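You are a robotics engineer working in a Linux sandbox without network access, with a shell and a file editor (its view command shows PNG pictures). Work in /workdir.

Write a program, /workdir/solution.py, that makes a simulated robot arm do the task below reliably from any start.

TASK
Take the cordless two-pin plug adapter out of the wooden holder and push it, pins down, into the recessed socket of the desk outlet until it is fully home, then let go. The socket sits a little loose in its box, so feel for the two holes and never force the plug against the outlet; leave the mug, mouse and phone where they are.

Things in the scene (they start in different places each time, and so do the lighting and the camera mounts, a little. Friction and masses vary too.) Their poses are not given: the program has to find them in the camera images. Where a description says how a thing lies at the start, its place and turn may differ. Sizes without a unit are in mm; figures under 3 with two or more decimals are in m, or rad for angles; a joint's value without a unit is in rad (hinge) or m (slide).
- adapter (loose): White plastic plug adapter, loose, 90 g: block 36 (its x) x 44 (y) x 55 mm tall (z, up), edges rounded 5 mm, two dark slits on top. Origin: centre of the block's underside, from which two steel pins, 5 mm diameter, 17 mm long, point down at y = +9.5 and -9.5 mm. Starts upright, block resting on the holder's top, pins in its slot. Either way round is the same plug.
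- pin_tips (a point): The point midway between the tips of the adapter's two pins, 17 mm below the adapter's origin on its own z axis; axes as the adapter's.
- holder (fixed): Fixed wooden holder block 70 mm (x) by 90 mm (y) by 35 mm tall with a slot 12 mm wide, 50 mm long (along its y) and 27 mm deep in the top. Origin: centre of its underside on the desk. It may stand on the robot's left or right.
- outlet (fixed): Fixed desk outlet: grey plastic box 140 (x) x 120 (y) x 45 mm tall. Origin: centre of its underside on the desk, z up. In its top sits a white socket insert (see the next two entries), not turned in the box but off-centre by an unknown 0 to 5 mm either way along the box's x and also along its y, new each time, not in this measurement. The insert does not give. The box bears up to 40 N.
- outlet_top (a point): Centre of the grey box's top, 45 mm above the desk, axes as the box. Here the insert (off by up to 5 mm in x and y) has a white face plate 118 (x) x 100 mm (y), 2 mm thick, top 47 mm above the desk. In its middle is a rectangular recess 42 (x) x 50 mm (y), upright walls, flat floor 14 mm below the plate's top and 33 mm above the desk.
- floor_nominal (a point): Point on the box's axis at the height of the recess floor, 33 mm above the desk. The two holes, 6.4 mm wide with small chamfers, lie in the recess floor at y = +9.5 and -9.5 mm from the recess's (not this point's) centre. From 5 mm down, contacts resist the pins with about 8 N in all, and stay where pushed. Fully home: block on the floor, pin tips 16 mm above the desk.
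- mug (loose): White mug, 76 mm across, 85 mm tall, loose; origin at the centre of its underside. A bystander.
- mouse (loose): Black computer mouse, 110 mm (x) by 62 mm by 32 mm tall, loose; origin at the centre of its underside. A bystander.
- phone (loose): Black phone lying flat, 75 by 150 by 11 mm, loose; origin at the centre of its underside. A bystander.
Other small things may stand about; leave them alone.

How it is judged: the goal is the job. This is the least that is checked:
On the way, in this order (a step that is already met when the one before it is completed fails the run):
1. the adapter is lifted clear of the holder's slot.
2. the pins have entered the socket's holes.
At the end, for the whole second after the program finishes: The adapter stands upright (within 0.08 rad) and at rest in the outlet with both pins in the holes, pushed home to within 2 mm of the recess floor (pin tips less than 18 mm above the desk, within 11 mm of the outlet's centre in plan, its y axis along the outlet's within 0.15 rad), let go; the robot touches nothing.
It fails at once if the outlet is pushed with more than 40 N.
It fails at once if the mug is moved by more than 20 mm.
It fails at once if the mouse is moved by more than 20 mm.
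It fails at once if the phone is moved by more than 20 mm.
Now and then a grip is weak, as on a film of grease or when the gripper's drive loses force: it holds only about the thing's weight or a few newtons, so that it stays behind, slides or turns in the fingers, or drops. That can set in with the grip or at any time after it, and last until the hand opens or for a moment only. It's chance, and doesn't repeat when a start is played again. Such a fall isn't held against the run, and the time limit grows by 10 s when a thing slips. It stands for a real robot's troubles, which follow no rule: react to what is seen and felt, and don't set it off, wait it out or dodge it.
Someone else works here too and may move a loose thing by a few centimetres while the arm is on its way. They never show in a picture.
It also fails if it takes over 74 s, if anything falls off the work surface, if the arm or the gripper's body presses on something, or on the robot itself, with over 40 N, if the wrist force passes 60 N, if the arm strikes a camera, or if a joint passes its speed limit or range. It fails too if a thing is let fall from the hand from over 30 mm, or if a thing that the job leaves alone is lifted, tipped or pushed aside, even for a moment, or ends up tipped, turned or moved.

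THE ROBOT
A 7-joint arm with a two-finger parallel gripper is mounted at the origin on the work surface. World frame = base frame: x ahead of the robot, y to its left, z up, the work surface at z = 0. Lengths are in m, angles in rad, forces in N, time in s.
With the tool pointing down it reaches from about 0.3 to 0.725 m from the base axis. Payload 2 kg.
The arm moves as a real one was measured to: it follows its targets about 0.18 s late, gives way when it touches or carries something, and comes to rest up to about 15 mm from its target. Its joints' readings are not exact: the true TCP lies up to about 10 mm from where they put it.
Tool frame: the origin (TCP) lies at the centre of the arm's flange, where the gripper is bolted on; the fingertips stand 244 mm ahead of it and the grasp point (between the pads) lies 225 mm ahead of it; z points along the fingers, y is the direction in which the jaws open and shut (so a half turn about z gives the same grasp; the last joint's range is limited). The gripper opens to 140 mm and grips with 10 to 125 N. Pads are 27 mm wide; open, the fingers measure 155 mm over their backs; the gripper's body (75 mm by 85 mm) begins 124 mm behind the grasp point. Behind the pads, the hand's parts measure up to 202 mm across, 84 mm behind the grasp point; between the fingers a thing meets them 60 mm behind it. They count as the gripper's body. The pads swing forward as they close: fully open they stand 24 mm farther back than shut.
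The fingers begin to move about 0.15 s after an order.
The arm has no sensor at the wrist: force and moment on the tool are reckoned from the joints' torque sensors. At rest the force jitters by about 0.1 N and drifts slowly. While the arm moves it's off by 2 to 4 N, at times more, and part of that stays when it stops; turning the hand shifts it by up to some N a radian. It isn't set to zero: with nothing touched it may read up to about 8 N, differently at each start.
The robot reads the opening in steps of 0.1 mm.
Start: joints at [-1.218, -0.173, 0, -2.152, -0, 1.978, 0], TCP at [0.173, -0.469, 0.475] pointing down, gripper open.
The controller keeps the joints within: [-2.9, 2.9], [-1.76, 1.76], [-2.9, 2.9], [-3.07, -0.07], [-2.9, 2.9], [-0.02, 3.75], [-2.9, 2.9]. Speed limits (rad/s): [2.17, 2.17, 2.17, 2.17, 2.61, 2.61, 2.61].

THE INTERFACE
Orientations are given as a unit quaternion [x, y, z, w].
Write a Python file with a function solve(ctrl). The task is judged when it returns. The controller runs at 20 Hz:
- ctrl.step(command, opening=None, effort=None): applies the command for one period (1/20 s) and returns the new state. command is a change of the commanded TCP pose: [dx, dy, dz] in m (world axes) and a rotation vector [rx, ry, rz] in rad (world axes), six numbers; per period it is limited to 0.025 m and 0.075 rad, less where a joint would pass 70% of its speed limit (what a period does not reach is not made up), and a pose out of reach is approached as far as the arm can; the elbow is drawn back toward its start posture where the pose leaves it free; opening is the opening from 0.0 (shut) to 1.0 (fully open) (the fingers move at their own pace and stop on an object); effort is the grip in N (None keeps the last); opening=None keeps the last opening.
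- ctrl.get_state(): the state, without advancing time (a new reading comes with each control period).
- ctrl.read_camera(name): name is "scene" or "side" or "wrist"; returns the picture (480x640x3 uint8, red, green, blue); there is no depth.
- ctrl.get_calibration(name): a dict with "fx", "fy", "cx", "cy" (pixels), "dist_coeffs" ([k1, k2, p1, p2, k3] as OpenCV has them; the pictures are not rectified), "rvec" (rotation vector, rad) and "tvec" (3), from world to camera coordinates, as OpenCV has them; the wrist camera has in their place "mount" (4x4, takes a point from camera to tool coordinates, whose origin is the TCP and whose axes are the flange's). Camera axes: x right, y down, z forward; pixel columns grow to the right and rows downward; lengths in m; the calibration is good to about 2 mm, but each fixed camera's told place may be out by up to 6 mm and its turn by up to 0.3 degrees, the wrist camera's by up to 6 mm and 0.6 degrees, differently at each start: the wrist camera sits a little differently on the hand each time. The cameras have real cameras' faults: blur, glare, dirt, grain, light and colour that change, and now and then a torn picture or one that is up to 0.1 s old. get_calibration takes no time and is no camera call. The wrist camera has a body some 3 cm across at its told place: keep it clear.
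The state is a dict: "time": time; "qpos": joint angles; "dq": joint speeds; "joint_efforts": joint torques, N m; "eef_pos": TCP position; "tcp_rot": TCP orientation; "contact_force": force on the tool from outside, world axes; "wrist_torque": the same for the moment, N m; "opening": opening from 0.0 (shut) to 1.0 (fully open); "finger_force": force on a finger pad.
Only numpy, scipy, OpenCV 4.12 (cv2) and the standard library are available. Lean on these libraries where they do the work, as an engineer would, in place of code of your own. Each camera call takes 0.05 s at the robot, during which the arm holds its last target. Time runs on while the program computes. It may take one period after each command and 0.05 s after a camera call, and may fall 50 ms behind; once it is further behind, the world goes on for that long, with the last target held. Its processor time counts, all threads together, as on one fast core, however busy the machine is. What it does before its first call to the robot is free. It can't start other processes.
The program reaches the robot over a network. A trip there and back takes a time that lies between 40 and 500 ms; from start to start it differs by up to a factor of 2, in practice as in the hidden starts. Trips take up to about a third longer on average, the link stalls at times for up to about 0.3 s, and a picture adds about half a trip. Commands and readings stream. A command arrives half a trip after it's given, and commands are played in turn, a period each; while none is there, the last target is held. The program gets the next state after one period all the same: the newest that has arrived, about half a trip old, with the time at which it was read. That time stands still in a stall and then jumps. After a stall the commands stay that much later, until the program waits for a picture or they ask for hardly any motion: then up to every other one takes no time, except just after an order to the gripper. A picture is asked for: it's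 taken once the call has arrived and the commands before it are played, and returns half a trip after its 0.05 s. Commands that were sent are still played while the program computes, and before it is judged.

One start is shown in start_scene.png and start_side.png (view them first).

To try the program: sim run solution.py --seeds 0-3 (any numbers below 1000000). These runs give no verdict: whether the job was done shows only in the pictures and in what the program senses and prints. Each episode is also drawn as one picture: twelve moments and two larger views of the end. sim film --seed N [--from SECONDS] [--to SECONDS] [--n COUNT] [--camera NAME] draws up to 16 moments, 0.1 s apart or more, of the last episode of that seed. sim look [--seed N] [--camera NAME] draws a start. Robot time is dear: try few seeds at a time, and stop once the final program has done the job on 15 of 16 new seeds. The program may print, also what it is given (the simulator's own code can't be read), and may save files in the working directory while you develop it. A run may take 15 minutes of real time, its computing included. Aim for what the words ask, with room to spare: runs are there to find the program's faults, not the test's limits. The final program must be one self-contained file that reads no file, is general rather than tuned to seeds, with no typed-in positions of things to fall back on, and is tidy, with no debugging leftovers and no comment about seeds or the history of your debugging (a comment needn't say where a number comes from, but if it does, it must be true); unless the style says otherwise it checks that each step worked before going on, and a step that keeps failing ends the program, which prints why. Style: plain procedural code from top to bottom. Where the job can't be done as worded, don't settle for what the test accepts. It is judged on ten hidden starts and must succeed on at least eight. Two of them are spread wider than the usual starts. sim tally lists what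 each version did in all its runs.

View /workdir/start_scene.png

View /workdir/start_side.png

```bash
cd /workdir; ls -la; sim --help; sim run --help; sim look --help; sim film --help; nproc; python3 -c "import cv2,scipy,numpy,sys;print(cv2.__version__,scipy.__version__,numpy.__version__,sys.version)"
```

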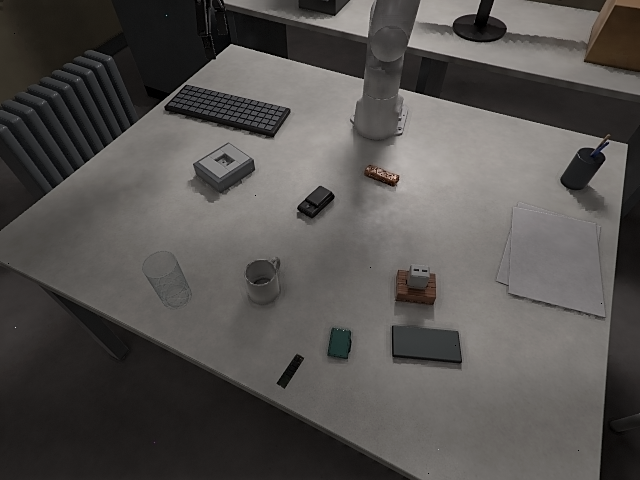

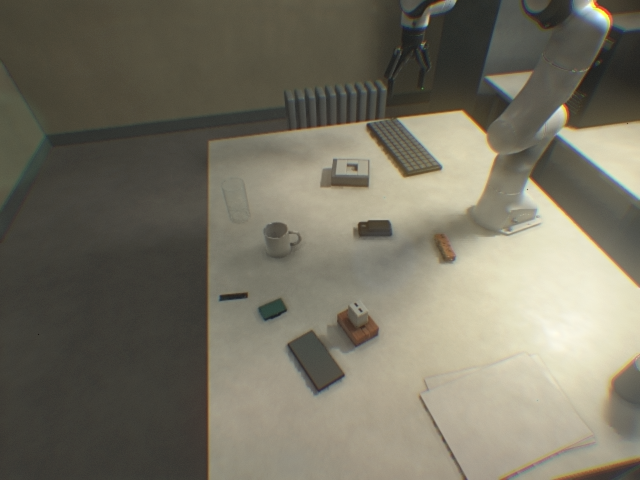

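```text
total 692
drwxr-xr-x  3 agent agent   4096 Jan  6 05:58 .
drwxr-xr-x 23 root  root    4096 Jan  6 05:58 ..
drwxr-xr-x  2 agent agent   4096 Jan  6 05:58 pics
-rw-r--r--  1 agent agent 340445 Jan  1  1970 start_scene.png
-rw-r--r--  1 agent agent 350866 Jan  1  1970 start_side.png
usage: sim [-h] {run,look,film,tally} ...

positional arguments:
  {run,look,film,tally}

options:
  -h, --help            show this help message and exit
usage: sim run [-h] [--seeds SEEDS] [--film] program

positional arguments:
  program

options:
  -h, --help     show this help message and exit
  --seeds SEEDS
  --film
usage: sim look [-h] [--seed SEED] [--camera CAMERA]

options:
  -h, --help       show this help message and exit
  --seed SEED
  --camera CAMERA
usage: sim film [-h] [--seed SEED] [--from START] [--to STOP] [--n N]
                [--camera CAMERA]

options:
  -h, --help       show this help message and exit
  --seed SEED
  --from START
  --to STOP
  --n N
  --camera CAMERA
4
4.12.0 1.16.1 2.3.5 3.13.15 (main, Aug  5 2026, 12:25:43) [GCC 15.3.0]
```

```bash
cd /workdir; for s in 1 2 3 4 5 6; do sim look --seed $s; done; sim look --seed 1 --camera wrist; ls pics; sim tally
```

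```text
picture: /workdir/pics/look_1.png
picture: /workdir/pics/look_2.png
picture: /workdir/pics/look_3.png
picture: /workdir/pics/look_4.png
picture: /workdir/pics/look_5.png
picture: /workdir/pics/look_6.png
picture: /workdir/pics/look_7.png
look_1.png
look_2.png
look_3.png
look_4.png
look_5.png
look_6.png
look_7.png
no runs yet
```

```bash
cd /workdir; python3 -c "
import cv2,numpy as np
I=[cv2.imread(f'pics/look_{i}.png') for i in range(1,8)]
print([i.shape for i in I])
cv2.imwrite('m.png',np.vstack([np.hstack(I[0:3]),np.hstack(I[3:6])]))"
```

View /workdir/m.png

View /workdir/pics/look_7.png

```text
[(480, 640, 3), (480, 640, 3), (480, 640, 3), (480, 640, 3), (480, 640, 3), (480, 640, 3), (480, 640, 3)]
```

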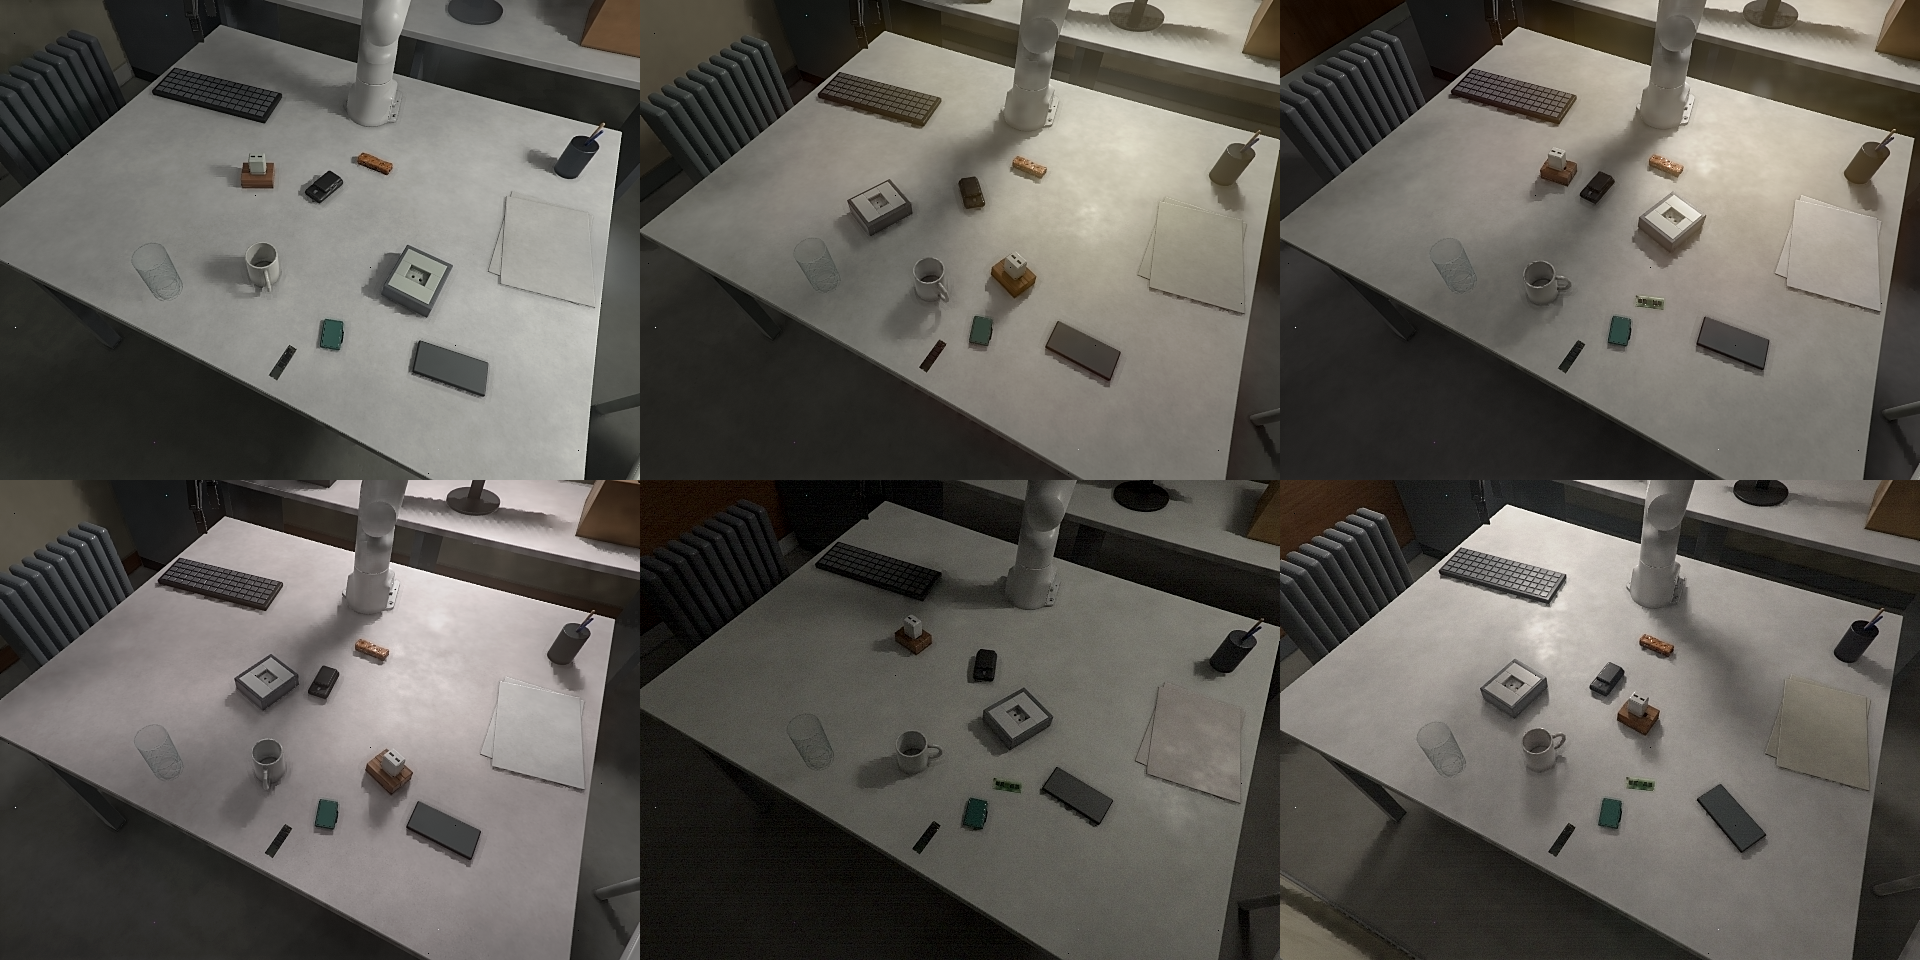

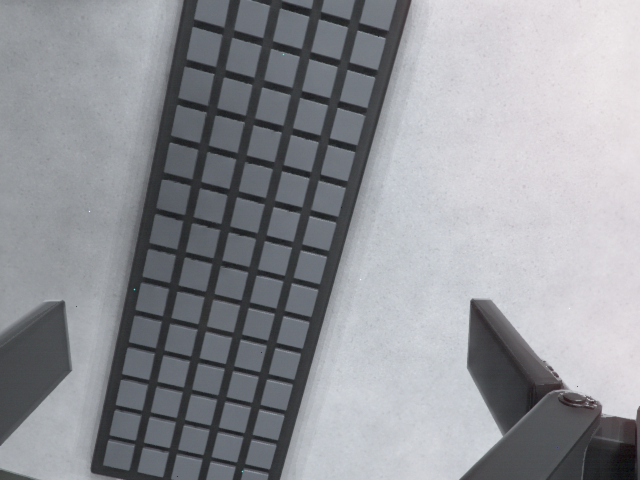

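```bash
cd /workdir; mkdir -p d; cat > probe0.py <<'E'
import numpy as np, cv2, pickle, time, os
def solve(ctrl):
    s=ctrl.get_state(); print(s)
    D={'state':s}
    for n in ('scene','side','wrist'):
        D[n+'_cal']=ctrl.get_calibration(n); print(n,D[n+'_cal'])
        D[n]=ctrl.read_camera(n); print(ctrl.get_state()['time'])
    for i in range(4):
        print(ctrl.step([0]*6)['time'])
    k=len([f for f in os.listdir('d') if f.startswith('p0')])
    pickle.dump(D,open(f'd/p0_{time.time():.3f}.pk','wb'))
E
sim run probe0.py --seeds 0-1; ls d
```

```text
seed 0: ran (2.08 s)
  peaks (forces smoothed over 0.04 s; joint_speed as a share of its limit): {'wrist_N': 0.07, 'joint_speed': 0.0}
  printed:
    {'time': 0.0, 'qpos': array([-1.21801200e+00, -1.74369653e-01,  4.83545899e-05, -2.15074061e+00,
           -3.66835019e-08,  1.97805921e+00,  2.21774673e-05]), 'dq': array([-0.00181792,  0.00013901, -0.00172906,  0.00028218,  0.0006875 ,
            0.00285187,  0.00035084]), 'joint_efforts': array([ -1.54744271, -27.30981357,  -1.71192583,  26.09440488,
             0.2584112 ,   3.31319699,   0.24638524]), 'eef_pos': array([ 0.17278149, -0.46920402,  0.4760049 ]), 'tcp_rot': array([ 8.20224035e-01, -5.72041799e-01,  6.89976033e-04,  4.86315571e-04]), 'contact_force': array([ 2.15674221,  2.40985927, -3.92581168]), 'wrist_torque': array([ 0.38118158, -0.16613277,  0.10654378]), 'finger_force': 0.0, 'opening': 1.0}
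    scene {'fx': 413.4, 'fy': 413.4, 'cx': 314.8, 'cy': 247.5, 'dist_coeffs': array([0.05, 0.  , 0.  , 0.  , 0.  ]), 'rvec': array([ 1.39489368,  2.36177395, -0.71897935]), 'tvec': array([ 0.21565294, -0.44105149,  1.41543999])}
    0.1333
    side {'fx': 392.13, 'fy': 391.63, 'cx': 325.23, 'cy': 247.35, 'dist_coeffs': array([-0.04974,  0.06047,  0.00043,  0.00074, -0.02034]), 'rvec': array([ 0.21503364,  2.83506657, -1.15222232]), 'tvec': array([ 0.59850086, -0.07234236,  1.30333856])}
    0.2667
    wrist {'fx': 601.4, 'fy': 601.4, 'cx': 327.4, 'cy': 242.9, 'dist_coeffs': array([0.0317, 0.    , 0.    , 0.    , 0.    ]), 'mount': array([[ 2.19546348e-05,  9.72191366e-01,  2.34187846e-01,
            -7.94775430e-02],
           [-9.99999603e-01,  2.30056195e-04, -8.61291581e-04,
            -1.55650911e-02],
           [-8.91216604e-04, -2.34187734e-01,  9.72190985e-01,
             2.03575293e-02],
           [ 0.00000000e+00,  0.00000000e+00,  0.00000000e+00,
             1.00000000e+00]])}
    0.4833
    0.5333
    0.575
    0.625
    0.6833
seed 1: ran (1.93 s)
  peaks (forces smoothed over 0.04 s; joint_speed as a share of its limit): {'wrist_N': 0.07, 'joint_speed': 0.0}
  printed:
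    {'time': 0.0, 'qpos': array([-1.21799766e+00, -1.74356515e-01,  2.83629267e-05, -2.15075488e+00,
            4.01282483e-06,  1.97809713e+00, -6.15703595e-06]), 'dq': array([-0.00155143,  0.00081581,  0.00174787,  0.00185875,  0.00091626,
            0.00146856,  0.00087295]), 'joint_efforts': array([  0.69003157, -26.24080092,   0.5462306 ,  23.55786088,
             0.74999872,   2.24345599,   0.10591905]), 'eef_pos': array([ 0.1727799 , -0.46920815,  0.47599492]), 'tcp_rot': array([ 8.20230146e-01, -5.72033029e-01,  6.96334460e-04,  4.86385488e-04]), 'contact_force': array([-0.12057944, -3.5347051 , -1.04570765]), 'wrist_torque': array([-0.00600106,  0.00432554, -0.03031944]), 'finger_force': 0.0, 'opening': 1.0}
    scene {'fx': 413.4, 'fy': 413.4, 'cx': 314.8, 'cy': 247.5, 'dist_coeffs': array([0.05, 0.  , 0.  , 0.  , 0.  ]), 'rvec': array([ 1.44581514,  2.31492787, -0.71357742]), 'tvec': array([ 0.18037905, -0.4562343 ,  1.38768565])}
    0.1
    side {'fx': 392.13, 'fy': 391.63, 'cx': 325.23, 'cy': 247.35, 'dist_coeffs': array([-0.04974,  0.06047,  0.00043,  0.00074, -0.02034]), 'rvec': array([ 0.28462286,  2.84661315, -1.15052542]), 'tvec': array([ 0.58792434, -0.10880291,  1.32440017])}
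    0.2417
    wrist {'fx': 601.4, 'fy': 601.4, 'cx': 327.4, 'cy': 242.9, 'dist_coeffs': array([0.0317, 0.    , 0.    , 0.    , 0.    ]), 'mount': array([[ 2.19546348e-05,  9.72191366e-01,  2.34187846e-01,
            -7.94776409e-02],
           [-9.99999603e-01,  2.30056195e-04, -8.61291581e-04,
            -1.55630568e-02],
           [-8.91216604e-04, -2.34187734e-01,  9.72190985e-01,
             2.03499900e-02],
           [ 0.00000000e+00,  0.00000000e+00,  0.00000000e+00,
             1.00000000e+00]])}
    0.375
    0.425
    0.475
    0.525
    0.575
seed 0 drawn, picture: /workdir/pics/film_2_0.png
seed 1 drawn, picture: /workdir/pics/film_2_1.png
2 run
p0_1799215164.454.pk
p0_1799215166.537.pk
```

```bash
cd /workdir; sed -i 's/print(s)//; s/; print(n,D\[n+._cal.\])//; s/; print(ctrl.get_state()\[.time.\])//; /for i in range(4)/d; /ctrl.step/d' probe0.py; sed -i 's/get_state(); $/get_state()/' probe0.py; sim run probe0.py --seeds 2-11 | grep -v drawn | grep seed; cat > v.py <<'E'
import numpy as np, cv2, pickle, glob
def rect(img,cal,z,res=0.0025):
    xs=np.arange(0.15,0.85,res); ys=np.arange(-0.55,0.55,res)
    X,Y=np.meshgrid(xs,ys,indexing='ij')
    P=np.stack([X,Y,np.full_like(X,z)],-1).reshape(-1,3)
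    K=np.array([[cal['fx'],0,cal['cx']],[0,cal['fy'],cal['cy']],[0,0,1]])
    uv=cv2.projectPoints(P,cal['rvec'],cal['tvec'],K,cal['dist_coeffs'])[0].reshape(*X.shape,2).astype(np.float32)
    return cv2.remap(img,uv[...,0],uv[...,1],cv2.INTER_CUBIC)
T=[]
for f in sorted(glob.glob('d/p0*')):
    D=pickle.load(open(f,'rb'))
    T.append(np.hstack([rect(D[n],D[n+'_cal'],0.04) for n in ('scene','side')]))
cv2.imwrite('m.png',np.vstack([np.hstack(T[i:i+2]) for i in range(0,12,2)])[...,::-1])
E
python3 v.py
```

View /workdir/m.png

```text
seed 2: ran (1.82 s)
seed 3: ran (1.66 s)
seed 4: ran (1.67 s)
seed 5: ran (1.95 s)
seed 6: ran (1.77 s)
seed 7: ran (1.76 s)
seed 8: ran (1.66 s)
seed 9: ran (1.68 s)
seed 10: ran (1.7 s)
seed 11: ran (1.65 s)
```

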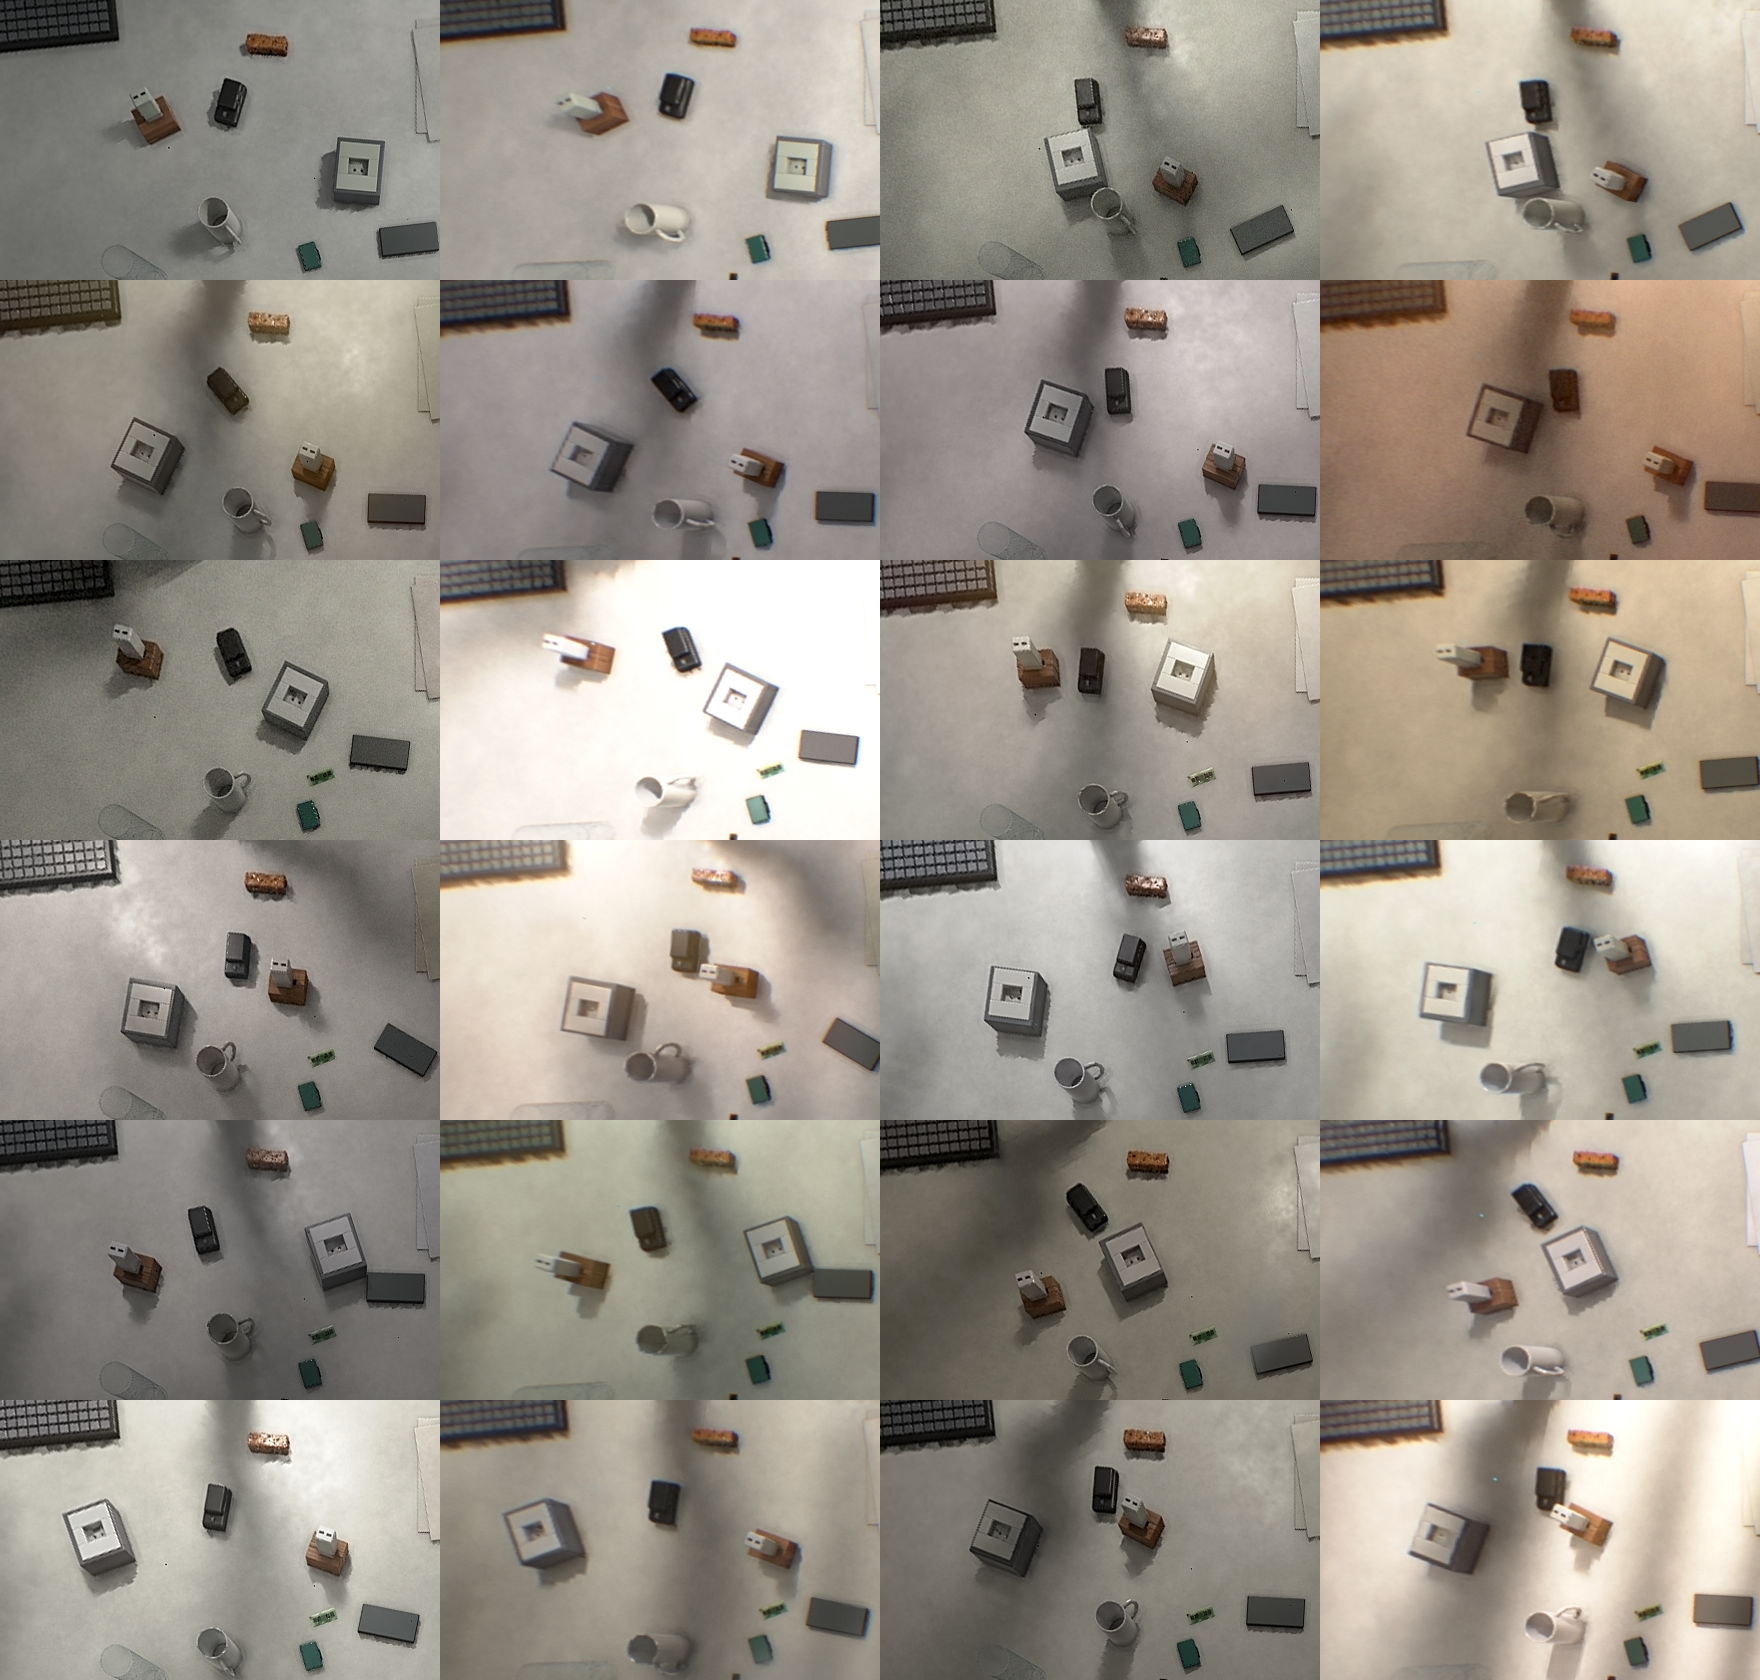

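```bash
cd /workdir; cat > coarse.py <<'E'
import numpy as np, cv2
from scipy.spatial.transform import Rotation as Rot
def pose(R=np.eye(3), p=(0,0,0)):
    T=np.eye(4); T[:3,:3]=R; T[:3,3]=p; return T
def upright(x,y,z,yaw): return pose(Rot.from_euler('z',yaw).as_matrix(),(x,y,z))
def apply(T,P): return P@T[:3,:3].T+T[:3,3]
def project(cal,P):
    x,y=P[...,0]/P[...,2],P[...,1]/P[...,2]
    k1,k2,p1,p2,k3=cal['dist_coeffs']; r=x*x+y*y
    g=1+r*(k1+r*(k2+r*k3))
    return np.stack([cal['fx']*(x*g+2*p1*x*y+p2*(r+2*x*x))+cal['cx'],cal['fy']*(y*g+p1*(r+2*y*y)+2*p2*x*y)+cal['cy']],-1)
RES=0.0025; ORG=np.array([0.2,-0.55]); N=(248,440)
def plan_view(view,z):
    img,cal,cam=view
    i,j=np.indices(N)
    P=np.stack([ORG[0]+i*RES,ORG[1]+j*RES,np.full(N,z)],-1)
    uv=project(cal,apply(np.linalg.inv(cam),P)).astype(np.float32)
    return cv2.remap(img,uv,None,cv2.INTER_LINEAR,borderMode=cv2.BORDER_REPLICATE).astype(np.float32)
def corners(sx,sy,z0,z1):
    return np.array([[a*sx/2,b*sy/2,z] for z in (z0,z1) for a,b in ((1,1),(-1,1),(-1,-1),(1,-1))])
def paint(canvas,P,eye,z,centre,value):
    Q=eye[:2]+(P[:,:2]-eye[:2])*((eye[2]-z)/(eye[2]-P[:,2]))[:,None]
    px=((Q-centre)/RES+(canvas.shape[0]-1)/2)[:,::-1]
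    cv2.fillConvexPoly(canvas,cv2.convexHull(np.round(px*16).astype(np.int32)),value,cv2.LINE_AA,4)
def match(img,t):
    h=t.shape[0]//2
    return cv2.matchTemplate(cv2.copyMakeBorder(img,h,h,h,h,cv2.BORDER_REPLICATE),t,cv2.TM_CCOEFF_NORMED)
def bandpass(a,s=3): return cv2.GaussianBlur(a,(0,0),0.8)-cv2.GaussianBlur(a,(0,0),s)
YAWS=np.radians(np.arange(-90,90,7.5))
def find_outlet(views):
    maps=[bandpass(np.log(plan_view(v,0.046).mean(2)+10)) for v in views]
    best=[]
    for yaw in YAWS:
        t=np.full((77,77),170,np.uint8); T=upright(0,0,0,yaw)
        for sx,sy,val in ((.14,.12,90),(.118,.1,220),(.042,.05,140)):
            paint(t,apply(T,corners(sx,sy,0,0)),np.array([0,0,1.]),0,0,val)
        t=bandpass(t.astype(np.float32))
        s=sum(cv2.dilate(match(m,t),np.ones((5,5))) for m in maps)/len(maps)
        best.append(cv2.blur(s,(3,3)))
    best=np.array(best); k,i,j=np.unravel_index(best.argmax(),best.shape)
    b=best.max(0); s=b[i,j]; b[max(i-30,0):i+30,max(j-30,0):j+30]=0
    return ORG+RES*np.array([i,j]),YAWS[k],s,b.max()
def find_holder(views):
    maps=[]
    for v in views:
        L=np.log(cv2.GaussianBlur(plan_view(v,0.035),(0,0),0.8)+8)
        red=L[...,0]-(L[...,1]+L[...,2])/2
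        red-=cv2.resize(cv2.medianBlur(cv2.medianBlur(cv2.resize(red,None,fx=1/16,fy=1/16,interpolation=cv2.INTER_AREA),5),3),N[::-1])
        maps.append(np.clip(red,0,0.35))
    m=cv2.blur(np.minimum(*[cv2.blur(a,(9,9)) for a in maps]),(21,21))
    out=[]
    for _ in range(4):
        i,j=np.unravel_index(m.argmax(),m.shape); m[max(i-25,0):i+25,max(j-25,0):j+25]=0
        c=ORG+RES*np.array([i,j]); S=[]
        for yaw in YAWS:
            T=upright(*c,0,yaw); s=0
            for v,a in zip(views,maps):
                t=np.zeros((65,65),np.uint8)
                paint(t,apply(T,corners(.07,.09,0,.035)),v[2][:3,3],.035,c,255)
                paint(t,apply(T,corners(.036,.044,.035,.09)),v[2][:3,3],.035,c,0)
                w=cv2.getRectSubPix(a,(97,97),(float(j),float(i)))
                s=s+cv2.dilate(cv2.matchTemplate(w,t.astype(np.float32),cv2.TM_CCOEFF_NORMED),np.ones((3,3)))/len(views)
            S.append(s)
        S=np.array(S); k,a,b=np.unravel_index(S.argmax(),S.shape)
        out.append((S.max(),c+RES*(np.array([a,b])-16),YAWS[k]))
    return sorted(out,key=lambda o:-o[0])
def fixed_view(img,cal):
    return img,cal,np.linalg.inv(pose(Rot.from_rotvec(cal['rvec']).as_matrix(),cal['tvec']))
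if __name__=='__main__':
    import pickle,glob,time
    for f in sorted(glob.glob('d/p0*')):
        D=pickle.load(open(f,'rb'))
        V=[fixed_view(D[n],D[n+'_cal']) for n in ('scene','side')]
        t=time.process_time(); o=find_outlet(V); t1=time.process_time(); h=find_holder(V)
        print(np.round(o[0],3),np.round(o[1:],2),'|',np.round(h[0][1],3),round(h[0][2],2),[round(float(x[0]),2) for x in h],round(t1-t,2),round(time.process_time()-t1,2))
    print([v[2][:3,3] for v in V])
E
python3 coarse.py
```

```text
[0.568 0.342] [-0.13  0.65  0.35] | [ 0.425 -0.178] 0.39 [0.93, 0.92, 0.71, 0.54] 0.44 0.64
[ 0.548 -0.063] [0.26 0.43 0.37] | [0.595 0.183] -0.52 [0.92, 0.66, 0.6, 0.47] 0.3 0.68
[ 0.585 -0.193] [-0.39  0.54  0.33] | [0.612 0.227] -0.39 [0.88, 0.68, 0.45, 0.41] 0.25 0.54
[ 0.492 -0.103] [-0.26  0.66  0.3 ] | [0.608 0.305] -0.39 [0.87, 0.67, 0.48, 0.48] 0.31 0.61
[0.495 0.19 ] [-0.39  0.6   0.31] | [ 0.378 -0.21 ] -0.26 [0.91, 0.9, 0.37, 0.26] 0.27 0.57
[0.43  0.205] [-0.39  0.57  0.28] | [ 0.397 -0.173] 0.0 [0.87, 0.68, 0.5, 0.46] 0.27 0.56
[ 0.575 -0.175] [-0.13  0.64  0.28] | [0.495 0.162] -0.13 [0.86, 0.85, 0.67, 0.6] 0.23 0.55
[ 0.535 -0.22 ] [-0.13  0.51  0.28] | [0.432 0.2  ] 0.26 [0.87, 0.86, 0.64, 0.55] 0.26 0.58
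[0.473 0.285] [0.26 0.53 0.3 ] | [ 0.512 -0.228] -0.26 [0.86, 0.86, 0.67, 0.58] 0.26 0.5
[0.5   0.088] [0.39 0.52 0.37] | [ 0.58  -0.155] 0.26 [0.9, 0.89, 0.68, 0.66] 0.23 0.54
[ 0.48  -0.308] [0.39 0.58 0.29] | [0.513 0.262] -0.39 [0.92, 0.91, 0.66, 0.63] 0.26 0.54
[ 0.488 -0.25 ] [-0.39  0.57  0.34] | [0.45  0.095] -0.52 [0.85, 0.85, 0.68, 0.63] 0.31 0.52
[array([1.11778889, 0.37870284, 0.90807582]), array([0.76241922, 0.85195347, 0.91531132])]
```

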